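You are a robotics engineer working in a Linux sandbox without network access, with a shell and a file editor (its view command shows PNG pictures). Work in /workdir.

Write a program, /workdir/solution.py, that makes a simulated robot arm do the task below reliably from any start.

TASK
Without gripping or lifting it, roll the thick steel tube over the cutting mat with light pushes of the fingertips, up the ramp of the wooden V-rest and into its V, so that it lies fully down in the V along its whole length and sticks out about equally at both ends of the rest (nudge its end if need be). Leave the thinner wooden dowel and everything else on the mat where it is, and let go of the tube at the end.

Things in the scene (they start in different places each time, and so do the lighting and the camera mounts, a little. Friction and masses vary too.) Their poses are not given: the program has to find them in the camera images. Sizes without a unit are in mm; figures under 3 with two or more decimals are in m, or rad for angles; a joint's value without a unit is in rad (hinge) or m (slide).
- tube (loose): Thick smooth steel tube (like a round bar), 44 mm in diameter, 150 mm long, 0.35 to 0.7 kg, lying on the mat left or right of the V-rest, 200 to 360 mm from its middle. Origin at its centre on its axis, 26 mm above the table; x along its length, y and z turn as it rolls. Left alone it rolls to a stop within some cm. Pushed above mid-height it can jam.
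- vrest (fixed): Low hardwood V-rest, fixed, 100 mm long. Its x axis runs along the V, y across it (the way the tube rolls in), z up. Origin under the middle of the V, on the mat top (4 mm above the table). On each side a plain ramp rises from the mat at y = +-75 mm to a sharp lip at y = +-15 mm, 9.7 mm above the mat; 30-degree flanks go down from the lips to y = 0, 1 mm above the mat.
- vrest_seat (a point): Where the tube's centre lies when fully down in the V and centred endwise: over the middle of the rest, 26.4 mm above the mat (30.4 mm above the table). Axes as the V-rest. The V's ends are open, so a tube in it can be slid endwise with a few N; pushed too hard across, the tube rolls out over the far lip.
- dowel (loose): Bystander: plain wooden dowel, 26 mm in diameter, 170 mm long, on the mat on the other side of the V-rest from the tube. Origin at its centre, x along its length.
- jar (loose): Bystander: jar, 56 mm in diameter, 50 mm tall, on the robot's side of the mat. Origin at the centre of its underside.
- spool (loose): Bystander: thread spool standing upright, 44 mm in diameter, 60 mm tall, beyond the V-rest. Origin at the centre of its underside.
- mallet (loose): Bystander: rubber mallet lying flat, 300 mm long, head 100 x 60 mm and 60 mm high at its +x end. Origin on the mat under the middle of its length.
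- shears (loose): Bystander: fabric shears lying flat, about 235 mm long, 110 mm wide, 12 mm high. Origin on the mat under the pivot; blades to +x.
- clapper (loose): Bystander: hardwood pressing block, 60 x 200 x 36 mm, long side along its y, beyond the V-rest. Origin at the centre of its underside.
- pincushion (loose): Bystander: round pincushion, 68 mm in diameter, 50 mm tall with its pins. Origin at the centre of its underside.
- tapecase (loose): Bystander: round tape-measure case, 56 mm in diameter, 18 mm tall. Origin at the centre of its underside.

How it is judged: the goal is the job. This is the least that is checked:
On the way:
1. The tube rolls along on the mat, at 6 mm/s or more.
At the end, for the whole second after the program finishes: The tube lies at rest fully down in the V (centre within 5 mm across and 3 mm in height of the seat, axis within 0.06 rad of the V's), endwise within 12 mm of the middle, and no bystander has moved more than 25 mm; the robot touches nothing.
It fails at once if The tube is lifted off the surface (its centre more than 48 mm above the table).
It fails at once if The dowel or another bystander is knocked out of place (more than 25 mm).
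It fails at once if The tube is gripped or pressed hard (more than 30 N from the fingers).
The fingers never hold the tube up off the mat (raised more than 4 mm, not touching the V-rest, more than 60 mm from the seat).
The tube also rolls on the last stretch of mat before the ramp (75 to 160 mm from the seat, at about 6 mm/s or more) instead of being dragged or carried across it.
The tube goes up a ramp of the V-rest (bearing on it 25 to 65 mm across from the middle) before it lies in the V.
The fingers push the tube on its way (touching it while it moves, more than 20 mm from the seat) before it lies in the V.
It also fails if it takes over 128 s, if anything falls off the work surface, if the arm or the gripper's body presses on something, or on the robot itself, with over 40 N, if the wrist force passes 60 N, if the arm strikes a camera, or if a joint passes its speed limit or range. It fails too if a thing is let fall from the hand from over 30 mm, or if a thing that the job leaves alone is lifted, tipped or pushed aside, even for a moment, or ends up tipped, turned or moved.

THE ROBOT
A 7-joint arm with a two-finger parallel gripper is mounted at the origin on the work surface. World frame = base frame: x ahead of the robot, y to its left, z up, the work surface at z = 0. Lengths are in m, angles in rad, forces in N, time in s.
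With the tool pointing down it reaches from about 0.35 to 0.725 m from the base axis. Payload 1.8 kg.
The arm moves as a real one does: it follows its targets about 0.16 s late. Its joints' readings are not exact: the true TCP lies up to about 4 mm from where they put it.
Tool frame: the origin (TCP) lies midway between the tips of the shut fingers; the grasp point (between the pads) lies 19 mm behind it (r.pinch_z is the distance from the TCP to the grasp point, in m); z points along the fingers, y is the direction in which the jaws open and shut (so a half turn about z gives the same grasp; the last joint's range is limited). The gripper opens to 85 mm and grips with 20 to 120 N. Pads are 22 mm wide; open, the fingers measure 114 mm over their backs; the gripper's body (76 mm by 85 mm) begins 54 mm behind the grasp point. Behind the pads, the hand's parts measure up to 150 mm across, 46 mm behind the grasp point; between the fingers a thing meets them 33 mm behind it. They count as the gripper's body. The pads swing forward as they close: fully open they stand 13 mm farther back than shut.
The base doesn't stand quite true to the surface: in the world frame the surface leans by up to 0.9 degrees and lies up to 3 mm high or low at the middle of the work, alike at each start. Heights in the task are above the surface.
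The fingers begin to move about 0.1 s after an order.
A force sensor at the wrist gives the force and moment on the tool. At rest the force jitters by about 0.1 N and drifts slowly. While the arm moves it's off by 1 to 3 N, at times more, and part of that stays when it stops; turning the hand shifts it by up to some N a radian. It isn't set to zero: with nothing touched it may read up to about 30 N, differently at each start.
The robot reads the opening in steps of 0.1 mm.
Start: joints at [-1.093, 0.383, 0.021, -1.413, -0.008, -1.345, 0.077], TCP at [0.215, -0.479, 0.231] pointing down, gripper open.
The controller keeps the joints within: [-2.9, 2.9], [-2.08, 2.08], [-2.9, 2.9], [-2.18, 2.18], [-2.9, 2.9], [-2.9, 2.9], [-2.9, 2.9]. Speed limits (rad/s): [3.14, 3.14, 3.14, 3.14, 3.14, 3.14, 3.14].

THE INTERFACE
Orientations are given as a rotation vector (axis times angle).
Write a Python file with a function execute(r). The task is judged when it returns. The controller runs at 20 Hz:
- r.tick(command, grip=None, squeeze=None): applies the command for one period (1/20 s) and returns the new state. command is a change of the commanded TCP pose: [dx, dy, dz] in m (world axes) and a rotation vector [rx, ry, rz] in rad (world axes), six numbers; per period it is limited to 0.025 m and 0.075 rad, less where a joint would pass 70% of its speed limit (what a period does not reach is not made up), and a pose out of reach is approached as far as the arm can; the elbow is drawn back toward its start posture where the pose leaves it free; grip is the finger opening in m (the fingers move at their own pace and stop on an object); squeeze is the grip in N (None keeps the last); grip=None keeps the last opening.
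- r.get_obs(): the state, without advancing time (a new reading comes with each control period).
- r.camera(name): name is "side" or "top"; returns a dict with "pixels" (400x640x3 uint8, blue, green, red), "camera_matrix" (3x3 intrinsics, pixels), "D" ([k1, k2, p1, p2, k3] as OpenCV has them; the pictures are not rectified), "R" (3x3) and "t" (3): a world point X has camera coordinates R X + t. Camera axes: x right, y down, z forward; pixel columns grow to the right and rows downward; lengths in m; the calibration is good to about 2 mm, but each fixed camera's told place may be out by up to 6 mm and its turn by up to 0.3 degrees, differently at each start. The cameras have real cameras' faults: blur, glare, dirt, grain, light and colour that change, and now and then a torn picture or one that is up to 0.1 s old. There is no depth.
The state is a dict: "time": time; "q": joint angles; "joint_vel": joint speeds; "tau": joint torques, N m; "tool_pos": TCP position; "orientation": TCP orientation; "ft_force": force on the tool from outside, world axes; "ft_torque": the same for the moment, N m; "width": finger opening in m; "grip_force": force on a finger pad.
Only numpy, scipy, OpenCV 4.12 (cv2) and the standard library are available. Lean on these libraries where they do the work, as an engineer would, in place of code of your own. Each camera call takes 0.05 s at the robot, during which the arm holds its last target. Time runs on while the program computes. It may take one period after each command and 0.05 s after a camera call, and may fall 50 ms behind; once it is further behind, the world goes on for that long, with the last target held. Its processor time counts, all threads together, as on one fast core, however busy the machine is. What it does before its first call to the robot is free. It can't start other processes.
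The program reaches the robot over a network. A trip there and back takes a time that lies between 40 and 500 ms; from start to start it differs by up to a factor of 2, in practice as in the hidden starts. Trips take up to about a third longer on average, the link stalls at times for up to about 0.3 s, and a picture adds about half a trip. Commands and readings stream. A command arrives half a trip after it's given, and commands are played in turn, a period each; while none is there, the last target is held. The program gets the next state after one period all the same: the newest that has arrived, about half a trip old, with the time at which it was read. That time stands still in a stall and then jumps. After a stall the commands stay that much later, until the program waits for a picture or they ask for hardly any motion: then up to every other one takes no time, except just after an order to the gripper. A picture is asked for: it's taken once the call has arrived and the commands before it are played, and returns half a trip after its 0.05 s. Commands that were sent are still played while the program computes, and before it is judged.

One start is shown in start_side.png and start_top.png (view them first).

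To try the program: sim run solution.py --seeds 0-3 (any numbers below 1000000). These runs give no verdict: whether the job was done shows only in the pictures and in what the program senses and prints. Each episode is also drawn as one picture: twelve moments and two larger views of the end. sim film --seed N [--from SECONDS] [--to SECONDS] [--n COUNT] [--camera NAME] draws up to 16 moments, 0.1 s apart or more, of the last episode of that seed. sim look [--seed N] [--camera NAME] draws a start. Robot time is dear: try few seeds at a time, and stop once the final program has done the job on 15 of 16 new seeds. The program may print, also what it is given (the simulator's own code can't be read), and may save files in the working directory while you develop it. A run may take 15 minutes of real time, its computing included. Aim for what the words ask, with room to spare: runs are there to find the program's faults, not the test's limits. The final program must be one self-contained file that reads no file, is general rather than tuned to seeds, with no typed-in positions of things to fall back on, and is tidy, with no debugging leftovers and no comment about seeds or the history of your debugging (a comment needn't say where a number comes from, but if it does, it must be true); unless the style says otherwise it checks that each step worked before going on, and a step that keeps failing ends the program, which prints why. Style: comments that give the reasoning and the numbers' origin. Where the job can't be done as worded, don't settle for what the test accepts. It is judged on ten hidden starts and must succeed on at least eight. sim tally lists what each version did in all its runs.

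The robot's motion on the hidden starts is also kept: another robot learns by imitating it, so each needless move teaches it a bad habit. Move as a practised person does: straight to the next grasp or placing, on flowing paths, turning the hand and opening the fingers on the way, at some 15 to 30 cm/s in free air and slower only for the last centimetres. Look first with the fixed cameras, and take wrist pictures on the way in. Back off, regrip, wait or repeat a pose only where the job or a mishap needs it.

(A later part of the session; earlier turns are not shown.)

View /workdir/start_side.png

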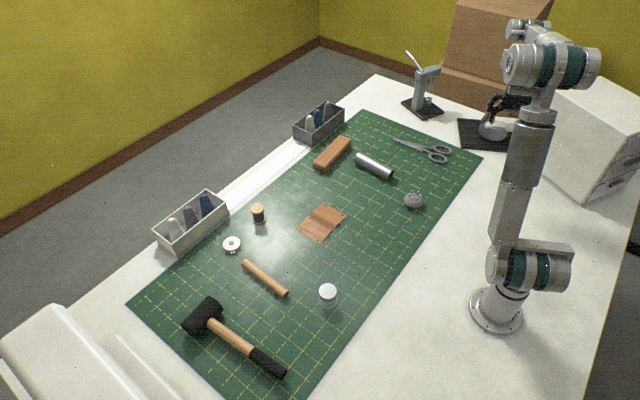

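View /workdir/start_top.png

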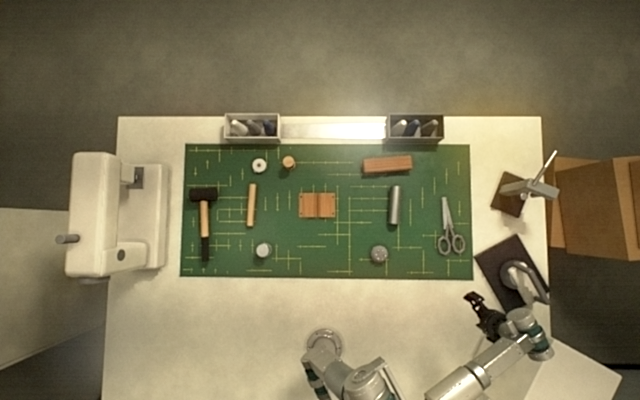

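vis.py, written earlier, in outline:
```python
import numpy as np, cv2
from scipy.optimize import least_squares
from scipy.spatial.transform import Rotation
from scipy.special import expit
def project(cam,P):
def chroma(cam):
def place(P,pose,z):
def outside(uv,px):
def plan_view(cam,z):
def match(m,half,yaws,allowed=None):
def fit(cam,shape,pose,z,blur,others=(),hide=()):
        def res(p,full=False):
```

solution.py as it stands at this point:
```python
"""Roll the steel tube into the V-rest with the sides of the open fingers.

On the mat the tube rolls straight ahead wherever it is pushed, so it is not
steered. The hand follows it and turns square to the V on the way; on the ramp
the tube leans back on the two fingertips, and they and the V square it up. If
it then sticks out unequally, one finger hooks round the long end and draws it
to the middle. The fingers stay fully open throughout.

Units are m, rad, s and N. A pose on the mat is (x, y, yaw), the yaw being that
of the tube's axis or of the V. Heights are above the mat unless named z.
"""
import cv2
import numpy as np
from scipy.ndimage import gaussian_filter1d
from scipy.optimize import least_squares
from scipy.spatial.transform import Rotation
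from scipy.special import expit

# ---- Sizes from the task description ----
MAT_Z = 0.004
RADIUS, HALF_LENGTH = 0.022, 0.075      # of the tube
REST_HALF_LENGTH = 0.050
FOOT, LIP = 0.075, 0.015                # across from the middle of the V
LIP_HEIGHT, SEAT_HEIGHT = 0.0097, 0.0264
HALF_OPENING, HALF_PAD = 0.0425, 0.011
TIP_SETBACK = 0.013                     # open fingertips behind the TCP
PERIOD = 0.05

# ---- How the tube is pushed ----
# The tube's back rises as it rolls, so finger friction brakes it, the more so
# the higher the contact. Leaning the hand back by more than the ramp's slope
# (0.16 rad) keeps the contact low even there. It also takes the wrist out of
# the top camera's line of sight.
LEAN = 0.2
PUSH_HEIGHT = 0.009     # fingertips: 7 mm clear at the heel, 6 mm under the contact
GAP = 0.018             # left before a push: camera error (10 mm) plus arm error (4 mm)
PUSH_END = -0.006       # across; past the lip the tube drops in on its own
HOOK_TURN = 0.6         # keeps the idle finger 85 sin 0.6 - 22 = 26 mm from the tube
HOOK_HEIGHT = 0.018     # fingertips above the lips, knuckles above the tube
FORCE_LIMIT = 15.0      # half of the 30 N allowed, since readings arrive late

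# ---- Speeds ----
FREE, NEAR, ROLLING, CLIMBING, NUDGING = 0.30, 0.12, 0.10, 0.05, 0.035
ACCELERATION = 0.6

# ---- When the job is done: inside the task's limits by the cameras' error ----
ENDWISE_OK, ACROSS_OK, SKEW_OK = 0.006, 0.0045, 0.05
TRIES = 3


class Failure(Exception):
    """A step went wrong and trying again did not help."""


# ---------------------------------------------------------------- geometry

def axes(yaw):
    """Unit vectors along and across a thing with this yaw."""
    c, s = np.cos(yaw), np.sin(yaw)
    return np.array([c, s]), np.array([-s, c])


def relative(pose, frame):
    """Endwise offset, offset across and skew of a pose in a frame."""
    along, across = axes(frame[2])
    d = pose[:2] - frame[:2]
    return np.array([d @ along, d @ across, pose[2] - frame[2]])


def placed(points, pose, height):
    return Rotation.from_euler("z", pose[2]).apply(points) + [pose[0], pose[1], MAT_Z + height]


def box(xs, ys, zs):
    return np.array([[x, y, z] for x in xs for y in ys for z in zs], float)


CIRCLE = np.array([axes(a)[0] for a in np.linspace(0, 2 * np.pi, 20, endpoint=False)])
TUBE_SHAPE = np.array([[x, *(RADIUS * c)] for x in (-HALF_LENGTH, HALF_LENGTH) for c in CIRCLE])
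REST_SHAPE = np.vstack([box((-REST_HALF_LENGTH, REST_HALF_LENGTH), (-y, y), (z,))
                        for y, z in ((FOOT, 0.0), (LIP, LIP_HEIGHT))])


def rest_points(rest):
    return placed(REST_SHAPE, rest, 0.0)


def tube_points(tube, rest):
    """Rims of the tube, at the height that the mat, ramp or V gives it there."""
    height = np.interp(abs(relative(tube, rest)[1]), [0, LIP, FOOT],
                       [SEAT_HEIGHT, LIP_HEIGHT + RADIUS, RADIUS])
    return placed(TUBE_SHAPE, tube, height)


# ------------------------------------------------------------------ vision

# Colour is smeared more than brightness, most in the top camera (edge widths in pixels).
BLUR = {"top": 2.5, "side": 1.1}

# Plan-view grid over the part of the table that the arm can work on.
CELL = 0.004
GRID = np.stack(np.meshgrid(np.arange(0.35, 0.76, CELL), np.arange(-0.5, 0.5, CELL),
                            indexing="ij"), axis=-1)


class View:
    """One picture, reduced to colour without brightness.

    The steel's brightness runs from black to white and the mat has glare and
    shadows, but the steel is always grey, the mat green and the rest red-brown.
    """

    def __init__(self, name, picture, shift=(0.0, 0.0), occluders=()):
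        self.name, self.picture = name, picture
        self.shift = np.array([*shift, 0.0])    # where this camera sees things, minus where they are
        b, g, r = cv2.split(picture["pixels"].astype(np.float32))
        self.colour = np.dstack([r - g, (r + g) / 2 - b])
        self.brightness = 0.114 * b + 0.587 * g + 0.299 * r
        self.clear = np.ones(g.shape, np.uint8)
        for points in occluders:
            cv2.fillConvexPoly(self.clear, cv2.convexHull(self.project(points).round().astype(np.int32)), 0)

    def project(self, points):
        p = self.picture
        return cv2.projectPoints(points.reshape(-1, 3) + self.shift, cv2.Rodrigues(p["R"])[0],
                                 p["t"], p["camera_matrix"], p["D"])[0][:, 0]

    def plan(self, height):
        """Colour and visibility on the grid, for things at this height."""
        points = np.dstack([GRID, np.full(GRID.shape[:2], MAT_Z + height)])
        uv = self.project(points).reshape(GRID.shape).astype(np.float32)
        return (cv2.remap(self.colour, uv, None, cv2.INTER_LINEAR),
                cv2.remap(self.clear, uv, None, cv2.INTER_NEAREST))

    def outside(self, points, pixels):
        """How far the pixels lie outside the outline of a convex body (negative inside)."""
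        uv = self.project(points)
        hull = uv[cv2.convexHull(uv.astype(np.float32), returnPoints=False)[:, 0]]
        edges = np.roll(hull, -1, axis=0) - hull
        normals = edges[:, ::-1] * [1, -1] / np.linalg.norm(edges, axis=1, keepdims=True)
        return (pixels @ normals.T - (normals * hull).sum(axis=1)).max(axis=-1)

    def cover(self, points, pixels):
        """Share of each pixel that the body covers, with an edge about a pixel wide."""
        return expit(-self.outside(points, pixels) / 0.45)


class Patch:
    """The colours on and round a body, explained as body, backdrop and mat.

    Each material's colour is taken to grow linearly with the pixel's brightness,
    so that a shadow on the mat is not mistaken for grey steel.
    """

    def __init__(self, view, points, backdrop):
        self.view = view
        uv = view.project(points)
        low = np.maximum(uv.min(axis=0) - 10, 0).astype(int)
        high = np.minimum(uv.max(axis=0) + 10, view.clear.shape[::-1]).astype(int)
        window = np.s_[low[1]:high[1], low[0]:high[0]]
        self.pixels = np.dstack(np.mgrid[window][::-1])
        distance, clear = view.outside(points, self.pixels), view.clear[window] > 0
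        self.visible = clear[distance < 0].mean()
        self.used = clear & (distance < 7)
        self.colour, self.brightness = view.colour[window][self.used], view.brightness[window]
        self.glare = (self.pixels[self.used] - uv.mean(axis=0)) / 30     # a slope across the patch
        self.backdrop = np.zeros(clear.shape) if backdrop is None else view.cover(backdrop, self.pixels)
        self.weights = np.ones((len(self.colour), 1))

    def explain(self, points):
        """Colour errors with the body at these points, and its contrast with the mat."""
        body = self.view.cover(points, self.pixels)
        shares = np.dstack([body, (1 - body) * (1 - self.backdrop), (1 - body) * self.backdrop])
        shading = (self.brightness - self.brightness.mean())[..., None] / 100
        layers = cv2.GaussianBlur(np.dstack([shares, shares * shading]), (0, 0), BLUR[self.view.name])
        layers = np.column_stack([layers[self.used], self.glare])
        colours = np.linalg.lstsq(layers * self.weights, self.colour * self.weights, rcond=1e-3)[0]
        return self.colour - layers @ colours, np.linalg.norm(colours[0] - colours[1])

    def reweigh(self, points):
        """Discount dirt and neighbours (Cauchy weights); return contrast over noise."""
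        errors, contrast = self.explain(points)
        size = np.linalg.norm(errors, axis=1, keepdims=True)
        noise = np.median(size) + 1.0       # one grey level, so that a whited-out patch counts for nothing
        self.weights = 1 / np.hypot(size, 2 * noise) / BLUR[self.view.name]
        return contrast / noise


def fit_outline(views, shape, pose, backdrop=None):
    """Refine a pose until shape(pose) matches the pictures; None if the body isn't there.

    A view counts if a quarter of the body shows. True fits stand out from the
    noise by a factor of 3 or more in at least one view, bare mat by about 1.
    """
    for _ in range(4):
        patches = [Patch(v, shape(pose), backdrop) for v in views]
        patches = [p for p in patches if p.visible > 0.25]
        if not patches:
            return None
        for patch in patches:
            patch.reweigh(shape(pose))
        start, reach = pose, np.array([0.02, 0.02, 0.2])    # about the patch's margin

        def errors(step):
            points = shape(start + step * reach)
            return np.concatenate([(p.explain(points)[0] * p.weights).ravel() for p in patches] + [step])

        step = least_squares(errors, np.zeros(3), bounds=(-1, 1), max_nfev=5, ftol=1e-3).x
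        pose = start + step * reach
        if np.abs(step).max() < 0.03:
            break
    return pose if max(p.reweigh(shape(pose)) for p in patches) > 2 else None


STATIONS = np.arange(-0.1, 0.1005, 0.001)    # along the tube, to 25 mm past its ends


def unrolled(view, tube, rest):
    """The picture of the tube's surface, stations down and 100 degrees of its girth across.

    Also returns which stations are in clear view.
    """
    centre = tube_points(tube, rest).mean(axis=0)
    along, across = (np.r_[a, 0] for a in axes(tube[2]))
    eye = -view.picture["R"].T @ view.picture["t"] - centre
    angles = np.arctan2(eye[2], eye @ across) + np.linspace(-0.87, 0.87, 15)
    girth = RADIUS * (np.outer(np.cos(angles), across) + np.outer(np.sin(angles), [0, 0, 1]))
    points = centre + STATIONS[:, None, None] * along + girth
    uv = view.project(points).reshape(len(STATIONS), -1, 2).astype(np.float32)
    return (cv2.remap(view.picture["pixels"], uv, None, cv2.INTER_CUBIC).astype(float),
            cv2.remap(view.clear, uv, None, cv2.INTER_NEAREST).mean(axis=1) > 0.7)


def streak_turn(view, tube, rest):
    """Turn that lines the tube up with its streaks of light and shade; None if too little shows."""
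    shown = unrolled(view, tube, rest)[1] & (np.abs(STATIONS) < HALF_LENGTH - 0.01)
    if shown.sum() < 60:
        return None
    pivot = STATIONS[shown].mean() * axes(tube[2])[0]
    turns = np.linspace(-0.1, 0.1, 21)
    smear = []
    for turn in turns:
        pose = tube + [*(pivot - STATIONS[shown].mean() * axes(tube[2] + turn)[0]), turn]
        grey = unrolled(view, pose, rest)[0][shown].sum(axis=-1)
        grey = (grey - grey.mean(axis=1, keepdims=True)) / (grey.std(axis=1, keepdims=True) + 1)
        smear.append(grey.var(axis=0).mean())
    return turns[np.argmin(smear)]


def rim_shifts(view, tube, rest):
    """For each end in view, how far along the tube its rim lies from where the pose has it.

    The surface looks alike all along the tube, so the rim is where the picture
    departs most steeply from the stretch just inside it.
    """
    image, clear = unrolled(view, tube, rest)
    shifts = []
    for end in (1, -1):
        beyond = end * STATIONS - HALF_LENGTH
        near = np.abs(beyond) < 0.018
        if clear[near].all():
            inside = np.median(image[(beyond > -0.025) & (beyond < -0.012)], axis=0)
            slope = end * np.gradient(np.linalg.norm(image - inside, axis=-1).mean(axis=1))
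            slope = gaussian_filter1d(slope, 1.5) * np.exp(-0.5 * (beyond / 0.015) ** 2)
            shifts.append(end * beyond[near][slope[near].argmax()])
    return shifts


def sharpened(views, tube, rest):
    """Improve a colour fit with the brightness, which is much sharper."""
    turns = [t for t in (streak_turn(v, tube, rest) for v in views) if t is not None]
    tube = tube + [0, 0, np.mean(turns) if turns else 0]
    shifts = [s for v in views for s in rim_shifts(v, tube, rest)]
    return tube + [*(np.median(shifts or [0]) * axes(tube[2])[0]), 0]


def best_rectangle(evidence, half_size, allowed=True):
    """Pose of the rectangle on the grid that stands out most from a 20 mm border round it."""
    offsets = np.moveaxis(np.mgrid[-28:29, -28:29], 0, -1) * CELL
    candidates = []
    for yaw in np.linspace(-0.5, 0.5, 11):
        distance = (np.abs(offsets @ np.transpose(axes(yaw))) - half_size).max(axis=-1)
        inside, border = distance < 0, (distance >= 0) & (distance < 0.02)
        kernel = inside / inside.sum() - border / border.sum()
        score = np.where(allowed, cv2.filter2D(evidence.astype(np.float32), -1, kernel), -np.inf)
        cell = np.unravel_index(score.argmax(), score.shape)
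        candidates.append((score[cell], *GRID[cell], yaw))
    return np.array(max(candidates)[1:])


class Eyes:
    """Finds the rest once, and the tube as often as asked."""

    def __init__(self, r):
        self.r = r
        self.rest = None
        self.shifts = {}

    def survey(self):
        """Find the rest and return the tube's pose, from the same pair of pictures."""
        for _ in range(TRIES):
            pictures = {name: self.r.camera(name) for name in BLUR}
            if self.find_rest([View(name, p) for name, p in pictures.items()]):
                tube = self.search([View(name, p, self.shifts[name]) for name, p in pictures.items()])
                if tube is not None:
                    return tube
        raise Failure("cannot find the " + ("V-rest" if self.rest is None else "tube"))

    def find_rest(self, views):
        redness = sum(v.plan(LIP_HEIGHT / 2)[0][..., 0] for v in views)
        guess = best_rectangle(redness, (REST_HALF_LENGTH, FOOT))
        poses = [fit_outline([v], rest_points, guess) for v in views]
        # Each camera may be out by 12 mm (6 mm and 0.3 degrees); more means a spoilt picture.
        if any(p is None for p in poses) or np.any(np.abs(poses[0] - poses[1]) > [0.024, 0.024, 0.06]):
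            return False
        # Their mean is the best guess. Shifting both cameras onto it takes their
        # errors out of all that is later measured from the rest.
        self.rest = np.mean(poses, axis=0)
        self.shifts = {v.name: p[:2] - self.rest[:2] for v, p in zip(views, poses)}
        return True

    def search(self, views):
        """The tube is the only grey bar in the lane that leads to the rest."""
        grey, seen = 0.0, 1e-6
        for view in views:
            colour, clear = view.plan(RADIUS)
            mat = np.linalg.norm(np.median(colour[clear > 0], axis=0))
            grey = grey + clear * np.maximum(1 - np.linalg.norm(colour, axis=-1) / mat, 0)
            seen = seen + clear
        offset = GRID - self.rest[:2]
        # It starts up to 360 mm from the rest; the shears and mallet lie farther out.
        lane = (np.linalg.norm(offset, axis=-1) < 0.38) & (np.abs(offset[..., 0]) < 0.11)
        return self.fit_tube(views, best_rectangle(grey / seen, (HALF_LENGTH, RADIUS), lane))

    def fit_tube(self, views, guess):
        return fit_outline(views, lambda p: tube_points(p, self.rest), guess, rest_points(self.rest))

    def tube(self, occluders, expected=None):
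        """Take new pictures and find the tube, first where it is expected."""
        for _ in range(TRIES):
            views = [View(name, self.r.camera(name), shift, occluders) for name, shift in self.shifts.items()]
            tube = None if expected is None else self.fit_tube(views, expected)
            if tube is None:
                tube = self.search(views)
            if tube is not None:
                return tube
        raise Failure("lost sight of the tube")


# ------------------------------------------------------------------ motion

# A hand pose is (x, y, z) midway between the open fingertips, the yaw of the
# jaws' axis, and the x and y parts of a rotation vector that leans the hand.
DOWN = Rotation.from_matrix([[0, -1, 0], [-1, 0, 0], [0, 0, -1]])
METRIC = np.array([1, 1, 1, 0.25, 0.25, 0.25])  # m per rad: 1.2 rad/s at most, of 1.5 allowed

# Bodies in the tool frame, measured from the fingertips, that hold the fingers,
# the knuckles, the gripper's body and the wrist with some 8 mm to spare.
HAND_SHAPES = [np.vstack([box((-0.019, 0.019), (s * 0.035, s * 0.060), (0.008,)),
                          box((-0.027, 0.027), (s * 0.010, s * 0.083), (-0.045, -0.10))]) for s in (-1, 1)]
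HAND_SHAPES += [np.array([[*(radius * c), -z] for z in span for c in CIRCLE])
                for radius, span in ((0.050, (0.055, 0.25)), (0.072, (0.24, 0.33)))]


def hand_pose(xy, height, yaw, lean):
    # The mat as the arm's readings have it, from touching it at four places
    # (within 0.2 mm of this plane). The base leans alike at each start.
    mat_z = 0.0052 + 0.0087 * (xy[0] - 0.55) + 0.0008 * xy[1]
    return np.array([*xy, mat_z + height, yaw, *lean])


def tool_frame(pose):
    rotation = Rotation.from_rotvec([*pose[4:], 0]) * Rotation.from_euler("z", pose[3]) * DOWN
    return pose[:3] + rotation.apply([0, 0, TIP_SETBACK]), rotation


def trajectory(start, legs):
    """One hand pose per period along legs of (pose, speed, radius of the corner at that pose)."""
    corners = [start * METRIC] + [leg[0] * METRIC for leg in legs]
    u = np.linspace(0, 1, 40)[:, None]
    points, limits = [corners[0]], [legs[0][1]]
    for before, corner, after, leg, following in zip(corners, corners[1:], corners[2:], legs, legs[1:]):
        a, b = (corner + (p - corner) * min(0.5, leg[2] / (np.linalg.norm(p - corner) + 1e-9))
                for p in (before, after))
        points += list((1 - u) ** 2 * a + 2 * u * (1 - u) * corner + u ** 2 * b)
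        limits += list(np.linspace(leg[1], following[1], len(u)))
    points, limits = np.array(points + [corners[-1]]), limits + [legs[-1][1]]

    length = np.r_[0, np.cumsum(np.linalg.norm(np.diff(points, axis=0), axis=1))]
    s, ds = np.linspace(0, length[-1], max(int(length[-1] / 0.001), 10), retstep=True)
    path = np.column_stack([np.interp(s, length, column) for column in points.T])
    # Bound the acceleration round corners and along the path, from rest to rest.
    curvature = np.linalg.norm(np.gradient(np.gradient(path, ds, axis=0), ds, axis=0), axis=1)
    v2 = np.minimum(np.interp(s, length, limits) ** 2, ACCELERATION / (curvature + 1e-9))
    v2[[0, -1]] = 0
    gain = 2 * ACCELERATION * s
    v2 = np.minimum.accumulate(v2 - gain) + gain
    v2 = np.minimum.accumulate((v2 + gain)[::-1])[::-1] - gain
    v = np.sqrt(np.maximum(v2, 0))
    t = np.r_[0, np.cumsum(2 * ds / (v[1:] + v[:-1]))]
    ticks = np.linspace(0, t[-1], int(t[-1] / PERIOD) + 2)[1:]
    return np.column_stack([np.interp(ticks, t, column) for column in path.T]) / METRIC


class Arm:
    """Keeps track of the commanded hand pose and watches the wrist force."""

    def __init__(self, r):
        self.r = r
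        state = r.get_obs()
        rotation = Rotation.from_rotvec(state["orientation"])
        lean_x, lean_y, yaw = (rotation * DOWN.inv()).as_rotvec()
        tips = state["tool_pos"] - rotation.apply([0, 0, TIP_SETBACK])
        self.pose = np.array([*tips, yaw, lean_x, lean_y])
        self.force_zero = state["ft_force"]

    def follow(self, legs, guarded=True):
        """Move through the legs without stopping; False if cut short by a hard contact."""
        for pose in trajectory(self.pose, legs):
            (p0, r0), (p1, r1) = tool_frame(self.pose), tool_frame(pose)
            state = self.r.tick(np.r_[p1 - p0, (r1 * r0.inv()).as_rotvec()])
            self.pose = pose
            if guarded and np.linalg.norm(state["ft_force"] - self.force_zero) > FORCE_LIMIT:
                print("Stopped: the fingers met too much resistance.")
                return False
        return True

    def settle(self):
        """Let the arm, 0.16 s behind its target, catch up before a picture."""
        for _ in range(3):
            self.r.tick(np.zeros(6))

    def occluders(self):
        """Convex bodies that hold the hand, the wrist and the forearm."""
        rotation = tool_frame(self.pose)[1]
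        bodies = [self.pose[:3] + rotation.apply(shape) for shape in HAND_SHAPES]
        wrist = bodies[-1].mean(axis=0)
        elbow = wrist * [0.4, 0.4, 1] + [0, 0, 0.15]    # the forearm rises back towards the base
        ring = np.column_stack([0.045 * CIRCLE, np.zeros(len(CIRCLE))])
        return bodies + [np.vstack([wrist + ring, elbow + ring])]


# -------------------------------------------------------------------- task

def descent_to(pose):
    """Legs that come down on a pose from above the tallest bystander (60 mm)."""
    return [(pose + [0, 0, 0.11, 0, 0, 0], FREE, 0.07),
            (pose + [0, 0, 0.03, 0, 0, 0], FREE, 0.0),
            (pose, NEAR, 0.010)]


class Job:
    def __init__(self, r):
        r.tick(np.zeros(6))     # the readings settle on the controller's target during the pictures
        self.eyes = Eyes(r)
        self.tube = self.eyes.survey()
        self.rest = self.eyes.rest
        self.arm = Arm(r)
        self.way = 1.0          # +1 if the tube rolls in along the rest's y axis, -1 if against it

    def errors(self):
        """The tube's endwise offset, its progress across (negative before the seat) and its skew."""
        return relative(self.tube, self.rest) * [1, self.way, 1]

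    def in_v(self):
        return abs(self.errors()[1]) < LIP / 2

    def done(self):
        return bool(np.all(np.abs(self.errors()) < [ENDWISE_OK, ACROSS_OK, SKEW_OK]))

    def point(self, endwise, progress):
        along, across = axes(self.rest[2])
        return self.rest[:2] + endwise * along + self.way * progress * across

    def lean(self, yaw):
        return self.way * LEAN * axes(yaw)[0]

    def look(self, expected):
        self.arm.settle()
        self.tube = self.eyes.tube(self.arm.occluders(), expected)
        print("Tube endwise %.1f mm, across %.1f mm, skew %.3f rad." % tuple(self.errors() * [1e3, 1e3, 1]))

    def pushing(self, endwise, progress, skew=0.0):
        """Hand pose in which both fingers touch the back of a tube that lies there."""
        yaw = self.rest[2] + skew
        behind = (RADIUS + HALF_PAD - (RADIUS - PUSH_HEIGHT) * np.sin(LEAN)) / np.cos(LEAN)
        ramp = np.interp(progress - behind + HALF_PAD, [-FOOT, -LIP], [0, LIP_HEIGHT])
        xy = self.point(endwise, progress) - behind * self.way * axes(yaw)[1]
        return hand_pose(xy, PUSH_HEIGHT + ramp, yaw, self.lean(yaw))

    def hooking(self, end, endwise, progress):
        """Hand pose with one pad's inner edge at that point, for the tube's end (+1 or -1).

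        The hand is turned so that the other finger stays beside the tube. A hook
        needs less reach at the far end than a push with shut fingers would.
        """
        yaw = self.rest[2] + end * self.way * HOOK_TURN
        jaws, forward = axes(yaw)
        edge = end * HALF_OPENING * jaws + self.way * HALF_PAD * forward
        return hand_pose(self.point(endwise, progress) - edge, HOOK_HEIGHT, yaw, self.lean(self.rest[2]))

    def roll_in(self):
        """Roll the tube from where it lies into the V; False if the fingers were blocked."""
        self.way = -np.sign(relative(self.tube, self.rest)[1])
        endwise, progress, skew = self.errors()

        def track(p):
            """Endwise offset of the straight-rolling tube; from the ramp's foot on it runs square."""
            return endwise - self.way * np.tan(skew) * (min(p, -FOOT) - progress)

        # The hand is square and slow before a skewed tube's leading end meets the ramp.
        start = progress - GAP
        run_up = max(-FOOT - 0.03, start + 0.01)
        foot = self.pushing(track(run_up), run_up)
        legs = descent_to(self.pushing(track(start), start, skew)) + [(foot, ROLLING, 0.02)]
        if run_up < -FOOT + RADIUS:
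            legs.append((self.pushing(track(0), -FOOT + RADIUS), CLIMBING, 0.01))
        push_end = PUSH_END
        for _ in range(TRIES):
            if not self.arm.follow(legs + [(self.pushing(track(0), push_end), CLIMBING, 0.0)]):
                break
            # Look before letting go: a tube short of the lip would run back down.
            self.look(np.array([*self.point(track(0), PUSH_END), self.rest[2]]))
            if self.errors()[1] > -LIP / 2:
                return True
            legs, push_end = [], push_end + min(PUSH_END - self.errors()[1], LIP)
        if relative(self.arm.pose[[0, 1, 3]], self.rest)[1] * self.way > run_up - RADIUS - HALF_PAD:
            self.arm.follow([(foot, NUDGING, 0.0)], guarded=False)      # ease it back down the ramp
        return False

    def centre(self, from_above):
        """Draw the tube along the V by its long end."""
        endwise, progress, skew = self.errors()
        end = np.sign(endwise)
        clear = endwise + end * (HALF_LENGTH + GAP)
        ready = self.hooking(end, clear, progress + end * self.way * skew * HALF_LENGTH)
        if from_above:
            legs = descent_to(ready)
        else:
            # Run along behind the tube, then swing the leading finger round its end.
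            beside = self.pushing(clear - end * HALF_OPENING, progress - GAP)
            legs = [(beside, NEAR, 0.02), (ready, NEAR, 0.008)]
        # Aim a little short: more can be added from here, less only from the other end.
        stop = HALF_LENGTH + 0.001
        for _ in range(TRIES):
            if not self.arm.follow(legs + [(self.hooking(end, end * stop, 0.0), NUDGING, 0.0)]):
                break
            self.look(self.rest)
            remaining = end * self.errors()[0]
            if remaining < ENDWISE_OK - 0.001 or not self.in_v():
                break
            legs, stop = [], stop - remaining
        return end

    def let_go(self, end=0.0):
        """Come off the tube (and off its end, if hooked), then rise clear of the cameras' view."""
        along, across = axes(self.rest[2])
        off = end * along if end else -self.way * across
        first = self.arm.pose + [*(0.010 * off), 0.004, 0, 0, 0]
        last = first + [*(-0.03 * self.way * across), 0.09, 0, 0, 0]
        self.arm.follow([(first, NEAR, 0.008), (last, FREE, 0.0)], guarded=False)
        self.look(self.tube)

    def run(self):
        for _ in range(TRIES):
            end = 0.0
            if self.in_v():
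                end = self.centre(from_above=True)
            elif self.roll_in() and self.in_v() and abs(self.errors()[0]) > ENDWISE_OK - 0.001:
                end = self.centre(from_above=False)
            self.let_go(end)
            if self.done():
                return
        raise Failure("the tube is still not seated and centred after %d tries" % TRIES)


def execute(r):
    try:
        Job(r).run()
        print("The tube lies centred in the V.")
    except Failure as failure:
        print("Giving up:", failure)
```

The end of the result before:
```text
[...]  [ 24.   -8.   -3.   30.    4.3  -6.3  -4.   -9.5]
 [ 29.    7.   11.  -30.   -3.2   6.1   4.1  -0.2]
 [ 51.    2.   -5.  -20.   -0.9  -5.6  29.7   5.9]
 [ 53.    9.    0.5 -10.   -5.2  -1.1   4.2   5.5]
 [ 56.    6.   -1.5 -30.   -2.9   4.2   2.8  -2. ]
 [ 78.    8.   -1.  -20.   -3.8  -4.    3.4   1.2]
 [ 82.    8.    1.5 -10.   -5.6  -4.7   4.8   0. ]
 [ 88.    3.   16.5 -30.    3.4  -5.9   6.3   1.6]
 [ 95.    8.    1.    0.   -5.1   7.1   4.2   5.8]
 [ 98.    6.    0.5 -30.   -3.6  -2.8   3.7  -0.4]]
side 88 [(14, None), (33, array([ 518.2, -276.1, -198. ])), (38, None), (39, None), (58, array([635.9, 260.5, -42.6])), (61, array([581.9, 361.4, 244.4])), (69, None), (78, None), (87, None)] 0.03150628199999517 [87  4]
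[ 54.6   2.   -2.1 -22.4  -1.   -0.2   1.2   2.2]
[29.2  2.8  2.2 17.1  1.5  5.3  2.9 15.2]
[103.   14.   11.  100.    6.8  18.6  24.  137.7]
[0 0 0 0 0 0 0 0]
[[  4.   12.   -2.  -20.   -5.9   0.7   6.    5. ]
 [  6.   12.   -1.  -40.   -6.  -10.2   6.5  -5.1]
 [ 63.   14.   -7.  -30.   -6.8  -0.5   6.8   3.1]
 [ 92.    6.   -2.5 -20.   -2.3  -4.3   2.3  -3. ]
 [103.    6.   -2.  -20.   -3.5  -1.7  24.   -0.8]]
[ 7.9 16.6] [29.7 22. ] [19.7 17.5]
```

```bash
cd /workdir; cat > v3.py <<'E'
from solution import *
import pickle
np.set_printoptions(precision=1,suppress=True,linewidth=160)
L=pickle.load(open('data/looks.pkl','rb'));rows=[]
for n,s in[('side',k) for k in(14,33,38,39,58,61,69,78,87)]+[('top',48),('top',65),('top',51)]:
    v=View(n,L[s][n]);col,_=v.plan(RADIUS);m=np.median(col.reshape(-1,2),0)
    g=np.maximum(1-np.linalg.norm(col,axis=-1)/np.linalg.norm(m),0)
    uv=v.project(np.dstack([GRID,np.full(GRID.shape[:2],.026)])).reshape(GRID.shape).astype(np.float32)
    print(s,m,fit_outline([v],rest_points,best_rectangle(v.plan(.005)[0][...,0],(.05,.075))))
    rows.append(np.hstack([cv2.remap(v.picture['pixels'],uv,None,1),np.dstack([g*255]*3).astype(np.uint8)])[::-1,::-1])
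cv2.imwrite('v.png',cv2.resize(np.vstack([np.hstack(rows[i:i+2]) for i in range(0,12,2)]),None,fx=2,fy=2))
E
python3 v3.py
```

View /workdir/v.png

```text
14 [-14.9   6.9] [ 0.6 -0.   0.1]
33 [-23.   -2.5] [ 0.5 -0.  -0.1]
38 [-17.  11.] [ 0.6 -0.   0.1]
39 [-12.4   4.5] [ 0.6  0.  -0.1]
58 [-15.4   3.1] [ 0.6  0.  -0.1]
61 [-22.1   9.6] [0.6 0.1 0.1]
69 [-14.4   5.5] [0.6 0.  0.1]
78 [-33.8  -1. ] [0.6 0.  0.1]
87 [-17.5  21.5] [ 0.6  0.  -0. ]
48 [-17.  27.] [0.6 0.1 0.2]
65 [-19.    9.2] [ 0.5  0.  -0.1]
51 [-15.1  27.1] [ 0.6 -0.  -0.1]
```

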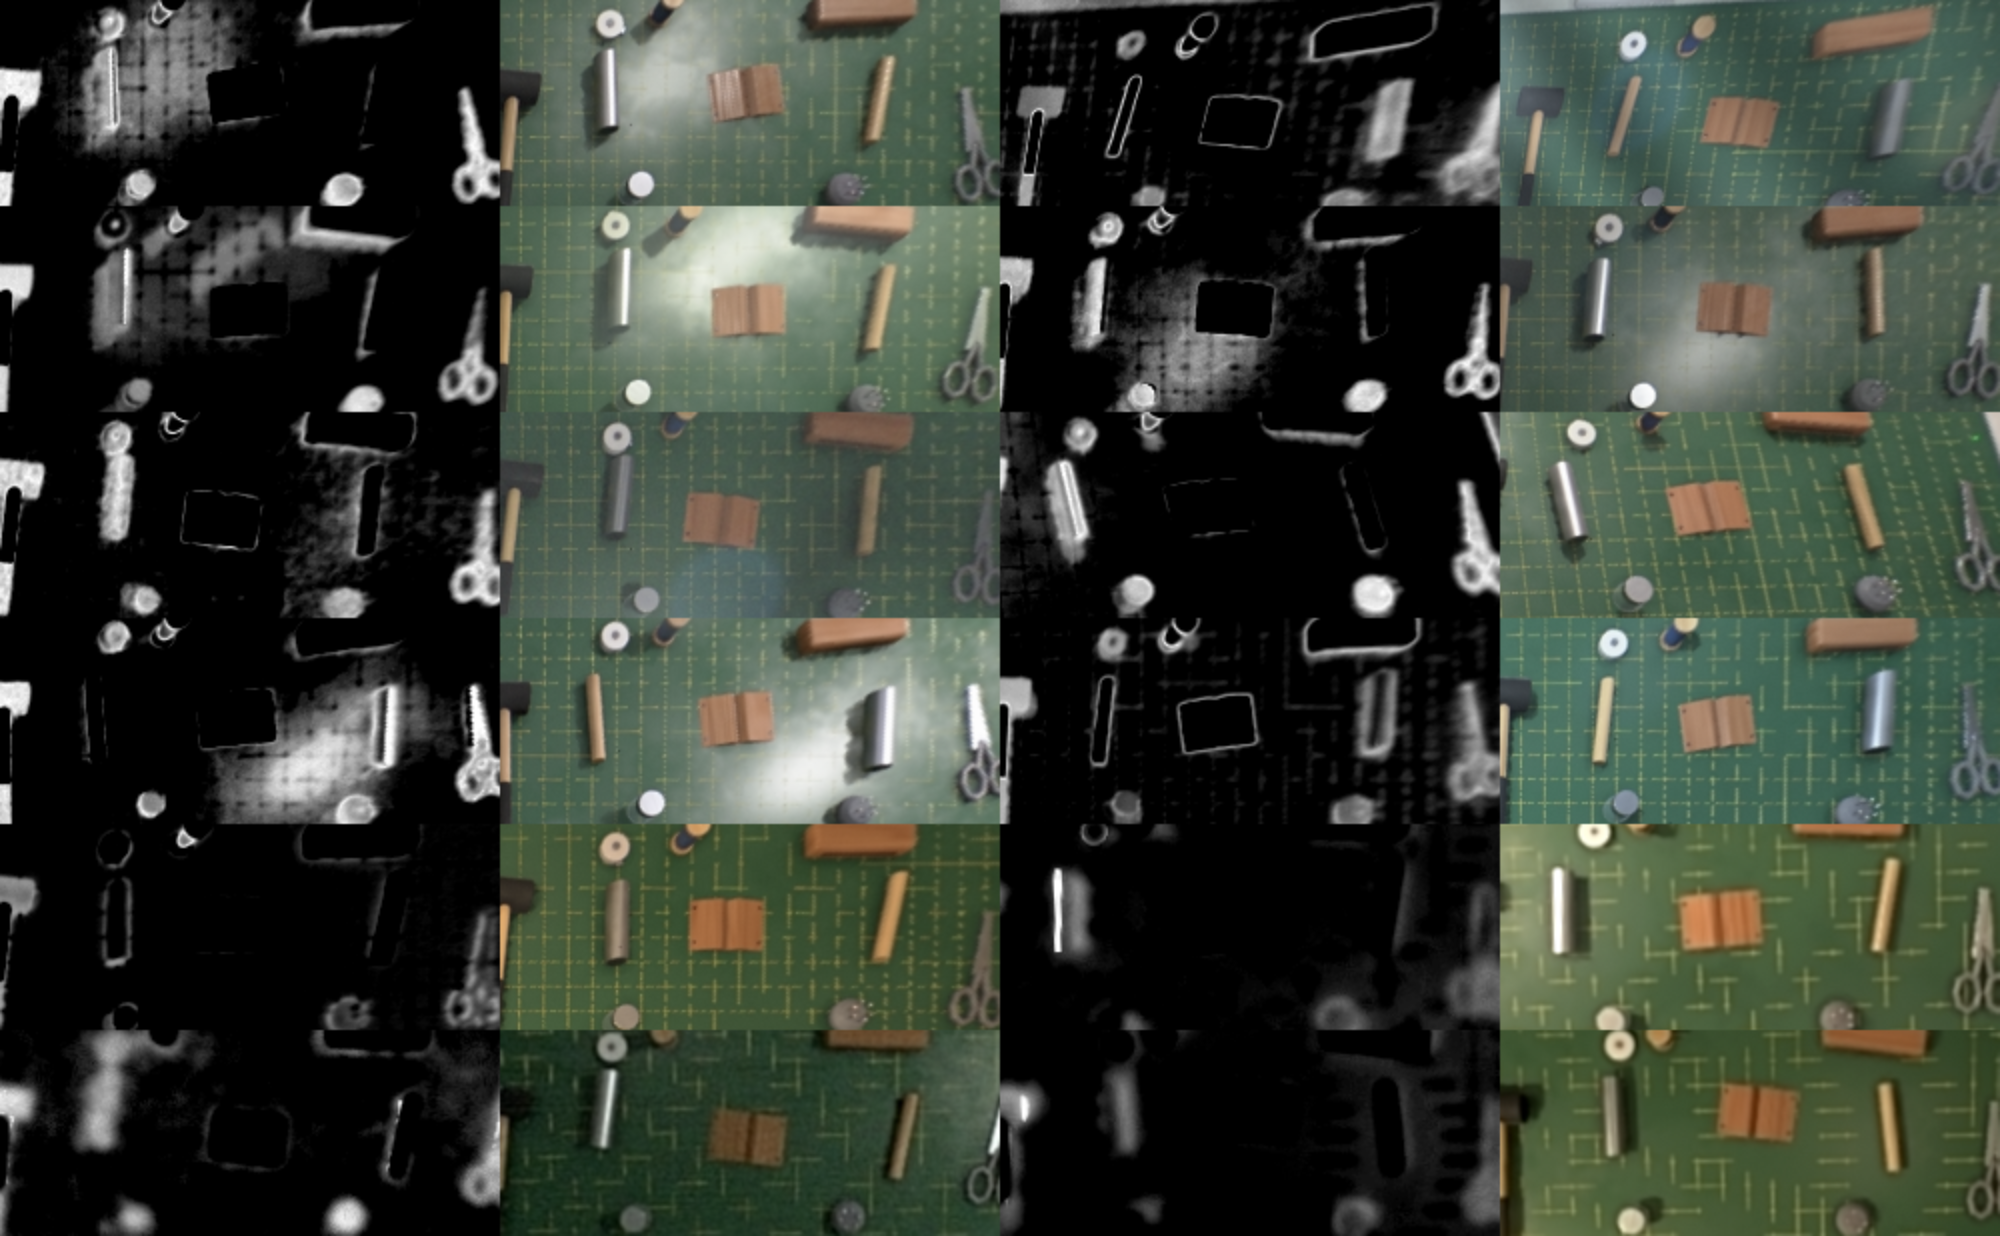

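```bash
cd /workdir; cat > reg2.py <<'E'
from vis import *
import pickle,glob
L=pickle.load(open('data/looks.pkl','rb'));ref0=pickle.load(open('data/c3_933.pkl','rb'))
def N(im,s):
    g=np.log(im.astype(np.float32).mean(2)+20);return cv2.GaussianBlur(g,(0,0),s)-cv2.GaussianBlur(g,(0,0),s*3+2)
for n in('top','side'):
    ref=ref0[n][0];m=np.zeros((400,640),np.uint8)
    q=lambda x0,x1,y:project(ref,[[x0,-y,0],[x0,y,0],[x1,y,0],[x1,-y,0]]).astype(np.int32)
    cv2.fillConvexPoly(m,q(.24,.93,.68),1);cv2.fillConvexPoly(m,q(.34,.785,.56),0)
    for s in L:
        im=L[s][n]['pixels'];best=None
        H=np.eye(3,dtype=np.float32)
        try:
            for sg in(10,5,2.5,1.2):
                if sg==10: cc,h=cv2.findTransformECC(N(im,sg),N(ref['pixels'],sg),H[:2].copy(),cv2.MOTION_EUCLIDEAN,(3,40,1e-5),m,1);H[:2]=h
                else: cc,H=cv2.findTransformECC(N(im,sg),N(ref['pixels'],sg),H,cv2.MOTION_HOMOGRAPHY,(3,30,1e-5),m,1)
        except Exception: cc=0
        P=np.array([[x,y,MAT] for x in(.35,.55,.75) for y in(-.5,0,.5)]);uv=cv2.perspectiveTransform(project(ref,P)[None],np.linalg.inv(H))[0]
        p0=np.r_[cv2.Rodrigues(ref['R'])[0].ravel(),ref['t']]
        p=least_squares(lambda p:np.r_[(cv2.projectPoints(P,p[:3],p[3:],ref['camera_matrix'],ref['D'])[0][:,0]-uv).ravel(),(p-p0)*10],p0).x
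        L[s][n]=dict(ref,pixels=im,R=cv2.Rodrigues(p[:3])[0],t=p[3:],cc=cc)
    print(np.sort([round(L[s][n]['cc'],2) for s in L])[:20])
pickle.dump(L,open('data/looks2.pkl','wb'))
E
python3 reg2.py
python3 - <<'E'
s=open('/workdir/solution.py').read()
a=s.index('STATIONS =');b=s.index('def best_rectangle')
s=s[:a]+'''def rim_shifts(view, tube, rest):
    """For each end in clear view, how far along the tube its rim lies from where the pose has it.

    The surface looks alike all along the tube, so the rim is where the picture
    departs most steeply from the stretch just inside it. This uses brightness,
    which is sharp, and so places an end better than the colour fit can.
    """
    centre = tube_points(tube, rest).mean(axis=0)
    along, across = (np.r_[a, 0] for a in axes(tube[2]))
    eye = -view.picture["R"].T @ view.picture["t"] - centre
    angles = np.arctan2(eye[2], eye @ across) + np.linspace(-0.9, 0.9, 15)     # the side facing the camera
    girth = RADIUS * (np.outer(np.cos(angles), across) + np.outer(np.sin(angles), [0, 0, 1]))
    beyond = np.arange(-25, 19) * 0.001
    shifts = []
    for end in (1, -1):
        points = centre + end * (HALF_LENGTH + beyond[:, None, None]) * along + girth
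        strip = view.sample(view.picture["pixels"], points).astype(float)
        if view.sample(view.clear, points).mean(axis=1).min() > 0.7:
            change = np.linalg.norm(strip - np.median(strip[beyond < -0.012], axis=0), axis=-1).mean(axis=1)
            slope = gaussian_filter1d(change, 1.5, order=1) * np.exp(-0.5 * (beyond / 0.015) ** 2)
            shifts.append(end * beyond[slope.argmax()])
    return shifts


'''+s[b:]
a=s.index('        b, g, r = cv2.split');b=s.index('        self.clear = np.ones')
s=s[:a]+'''        self.clear = np.ones(picture["pixels"].shape[:2], np.uint8)
@@
        # Undo a warm or cold cast: in white light the mat is about as red as it is blue.
        blue, _, red = np.median(self.plan(picture["pixels"], 0)[self.plan(self.clear, 0) > 0], axis=0) + 1
        gain = np.sqrt(blue / red * WB)
        b, g, r = cv2.split((picture["pixels"] * [1 / gain, 1, gain]).astype(np.float32))
        self.colour = np.dstack([r - g, (r + g) / 2 - b])
        self.brightness = 0.114 * b + 0.587 * g + 0.299 * r
##'''+s[b:]
a=s.index('##');b=s.index('\n    def project');occ=s[a+2:b].split('\n',1)[1]
s=s[:a]+s[b:];s=s.replace('@@\n',occ)
a=s.index('    def plan(');b=s.index('    def outside')
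s=s[:a]+'''    def sample(self, image, points):
        """The image's values where a 2-D array of points appears."""
        uv = self.project(points).reshape(*points.shape[:2], 2).astype(np.float32)
        return cv2.remap(image, uv, None, cv2.INTER_LINEAR)

    def plan(self, image, height):
        """The image on the grid, true to scale for things at this height."""
        return self.sample(image, np.dstack([GRID, np.full(GRID.shape[:2], MAT_Z + height)]))

'''+s[b:]
s=s.replace("v.plan(LIP_HEIGHT / 2)[0][..., 0]","v.plan(v.colour[..., 0], LIP_HEIGHT / 2)").replace("colour, clear = view.plan(RADIUS)","colour, clear = view.plan(view.colour, RADIUS), view.plan(view.clear, RADIUS)")
a=s.index('    def explain(');b=s.index('def fit_outline')
s=s[:a]+'''    def errors(self, points):
        """Colour left unexplained with the body at these points (None: without the body)."""
        body = np.zeros(self.used.shape) if points is None else self.view.cover(points, self.pixels)
        shares = np.dstack([body, (1 - body) * (1 - self.backdrop), (1 - body) * self.backdrop])
        shading = (self.brightness - self.brightness.mean())[..., None] / 100
        layers = cv2.GaussianBlur(np.dstack([shares, shares * shading]), (0, 0), BLUR[self.view.name])
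        layers = np.column_stack([layers[self.used], self.glare])
        colours = np.linalg.lstsq(layers * self.weights, self.colour * self.weights, rcond=1e-3)[0]
        return self.colour - layers @ colours

    def reweigh(self, points):
        """Discount dirt and neighbours (Cauchy weights), and a noisy or smeared view as a whole."""
        size = np.linalg.norm(self.errors(points), axis=1, keepdims=True)
        self.weights = 1 / np.hypot(size, 2 * np.median(size) + 2) / np.sqrt(BLUR[self.view.name])

    def gain(self, points):
        """How many times smaller the errors are with the body than without it."""
        without, with_body = (np.linalg.norm(self.errors(p), axis=1).mean() for p in (None, points))
        return without / (with_body + 1e-6)


'''+s[b:]
s=s.replace("p.explain(points)[0] * p.weights","p.errors(points) * p.weights").replace("max(p.reweigh(shape(pose)) for p in patches) > 2","max(p.gain(shape(pose)) for p in patches) > MIN_GAIN")
s=s.replace("        return fit_outline(views, lambda p: tube_points(p, self.rest), guess, rest_points(self.rest))",'''        tube = fit_outline(views, lambda p: tube_points(p, self.rest), guess, rest_points(self.rest))
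        if tube is None:
            return None
        shifts = [shift for view in views for shift in rim_shifts(view, tube, self.rest)]
        return tube + [*(np.median(shifts or [0.0]) * axes(tube[2])[0]), 0]''')
s=s.replace("# Plan-view grid","WB=0.9\nMIN_GAIN = 1.0\n\n# Plan-view grid")
open('/workdir/solution.py','w').write(s)
E
cat > joint.py <<'E'
import solution as S,pickle,numpy as np,sys,time
from solution import *
np.set_printoptions(precision=1,suppress=True,linewidth=160)
L=pickle.load(open('data/looks2.pkl','rb'));o=[];ims=[]
for s,c in L.items():
    class R:
        def camera(s,n): return c[n]
    e=Eyes(R())
    try:t=e.survey()
    except Failure as f: print(s,f,[c[n]['cc'] for n in c]);continue
    V=[View(n,c[n],e.shifts[n]) for n in c];sh=lambda q:tube_points(q,e.rest);bk=rest_points(e.rest)
    def g(v,t):
        t=fit_outline([v],sh,t,bk) if t is not None else None
        if t is None:return 1
        p=Patch(v,sh(t),bk);p.reweigh(sh(t));return p.gain(sh(t))
    col=[np.median(v.sample(v.colour,placed(box(np.linspace(-.05,.05,10),(-.005,0,.005),(0,)),t,.04).reshape(10,3,3)).reshape(-1,2),0) for v in V]
    o.append([s,*t*1e3,*[10*g(v,t) for v in V],*[10*g(v,e.rest) for v in V],*[10*g(v,e.rest+[0,.13,0]) for v in V],*col[0],*col[1],*relative(t,e.rest)*1e3])
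    v=V[1];uv=v.project(sh(t));k=(uv.mean(0)-36).astype(int);im=cv2.resize(v.picture['pixels'][k[1]:k[1]+72,k[0]:k[0]+72],None,fx=2.2,fy=2.2)
    cv2.polylines(im,[cv2.convexHull(((uv-k+.5)*2.2-.5).round().astype(np.int32))],True,(255,0,255));cv2.putText(im,str(s),(2,14),0,.5,(0,0,255));ims.append(im)
o=np.array(o);print(len(o));print(np.percentile(o,[0,3,10,50,90,97,100],axis=0));print(o[o[:,4:6].max(1)<17])
while len(ims)%12:ims.append(ims[0]*0)
cv2.imwrite('v.png',np.vstack([np.hstack(ims[i:i+12]) for i in range(0,len(ims),12)]))
E
python3 joint.py
```

View /workdir/v.png

```text
[0.36 0.71 0.71 0.73 0.73 0.74 0.75 0.75 0.76 0.76 0.76 0.77 0.77 0.77
 0.78 0.78 0.78 0.78 0.78 0.78]
[0.78 0.78 0.81 0.84 0.84 0.85 0.85 0.85 0.85 0.85 0.86 0.86 0.86 0.86
 0.86 0.86 0.86 0.86 0.86 0.86]
11 cannot find the V-rest [0.35682560904503413, 0.9219792449728991]
99
[[   4.   535.3 -329.8 -136.1   12.4   11.6   10.    10.    10.1   10.   -37.1  -53.7  -28.3  -27.2  -84.7 -331.1 -302.4]
 [   6.9  541.7 -303.2 -130.5   15.1   12.3   10.    10.    10.2   10.1  -23.5  -23.5  -19.7  -21.6  -68.3 -324.4 -264. ]
 [  14.8  545.7 -297.8 -113.2   16.    14.3   10.    10.    10.2   10.2  -19.6  -14.6  -12.8  -14.7  -54.7 -311.9 -175.6]
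 [  54.   568.7  252.9  -12.3   21.9   20.7   10.    10.    11.    10.5  -12.2   -5.4   -6.2   -5.9   -1.   217.6   10.4]
 [  93.2  592.1  307.7   96.6   29.3   29.1   10.    10.    12.2   11.4   -6.5    4.    -2.1    1.2   45.5  295.3  176.8]
 [ 100.1  597.4  310.5  115.2   33.2   32.9   10.    10.    13.4   12.1   -4.7    7.1    0.2    4.    58.6  310.4  254.7]
 [ 103.   601.2  319.9  128.4   36.3   35.7   10.    10.    15.3   13.    -0.6   11.3    2.6   10.1   71.4  336.2  281.9]]
[[  29.   549.8 -329.8  -53.    12.4   12.8   10.    10.    10.2   11.   -22.4   11.3  -25.6    0.5   39.6 -331.1   45.4]
 [  34.   567.6  309.    72.8   15.    15.8   10.    10.    10.1   10.9   -9.8    5.2   -7.5   -4.4   45.2  267.6    8.1]
 [  52.   554.9 -226.1 -108.7   16.5   15.4   10.    10.    10.3   10.4  -10.3    5.5   -8.5   -7.7   25.9 -235.8   96.7]
 [  65.   601.2  307.6 -136.1   15.4   14.5   10.    10.    11.1   11.    -8.9    4.1   -7.4    3.4   26.2  308.2  -34.3]
 [  68.   572.1 -274.    35.3   15.8   16.    10.    10.    10.3   10.3   -9.7    1.9   -8.   -12.3  -14.5 -311.5  -19.4]
 [  98.   546.5  297.4 -113.    12.8   11.9   10.    10.    11.4   10.3  -12.9    4.3   -9.8    5.6  -71.5  254.4  -31.8]]
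```

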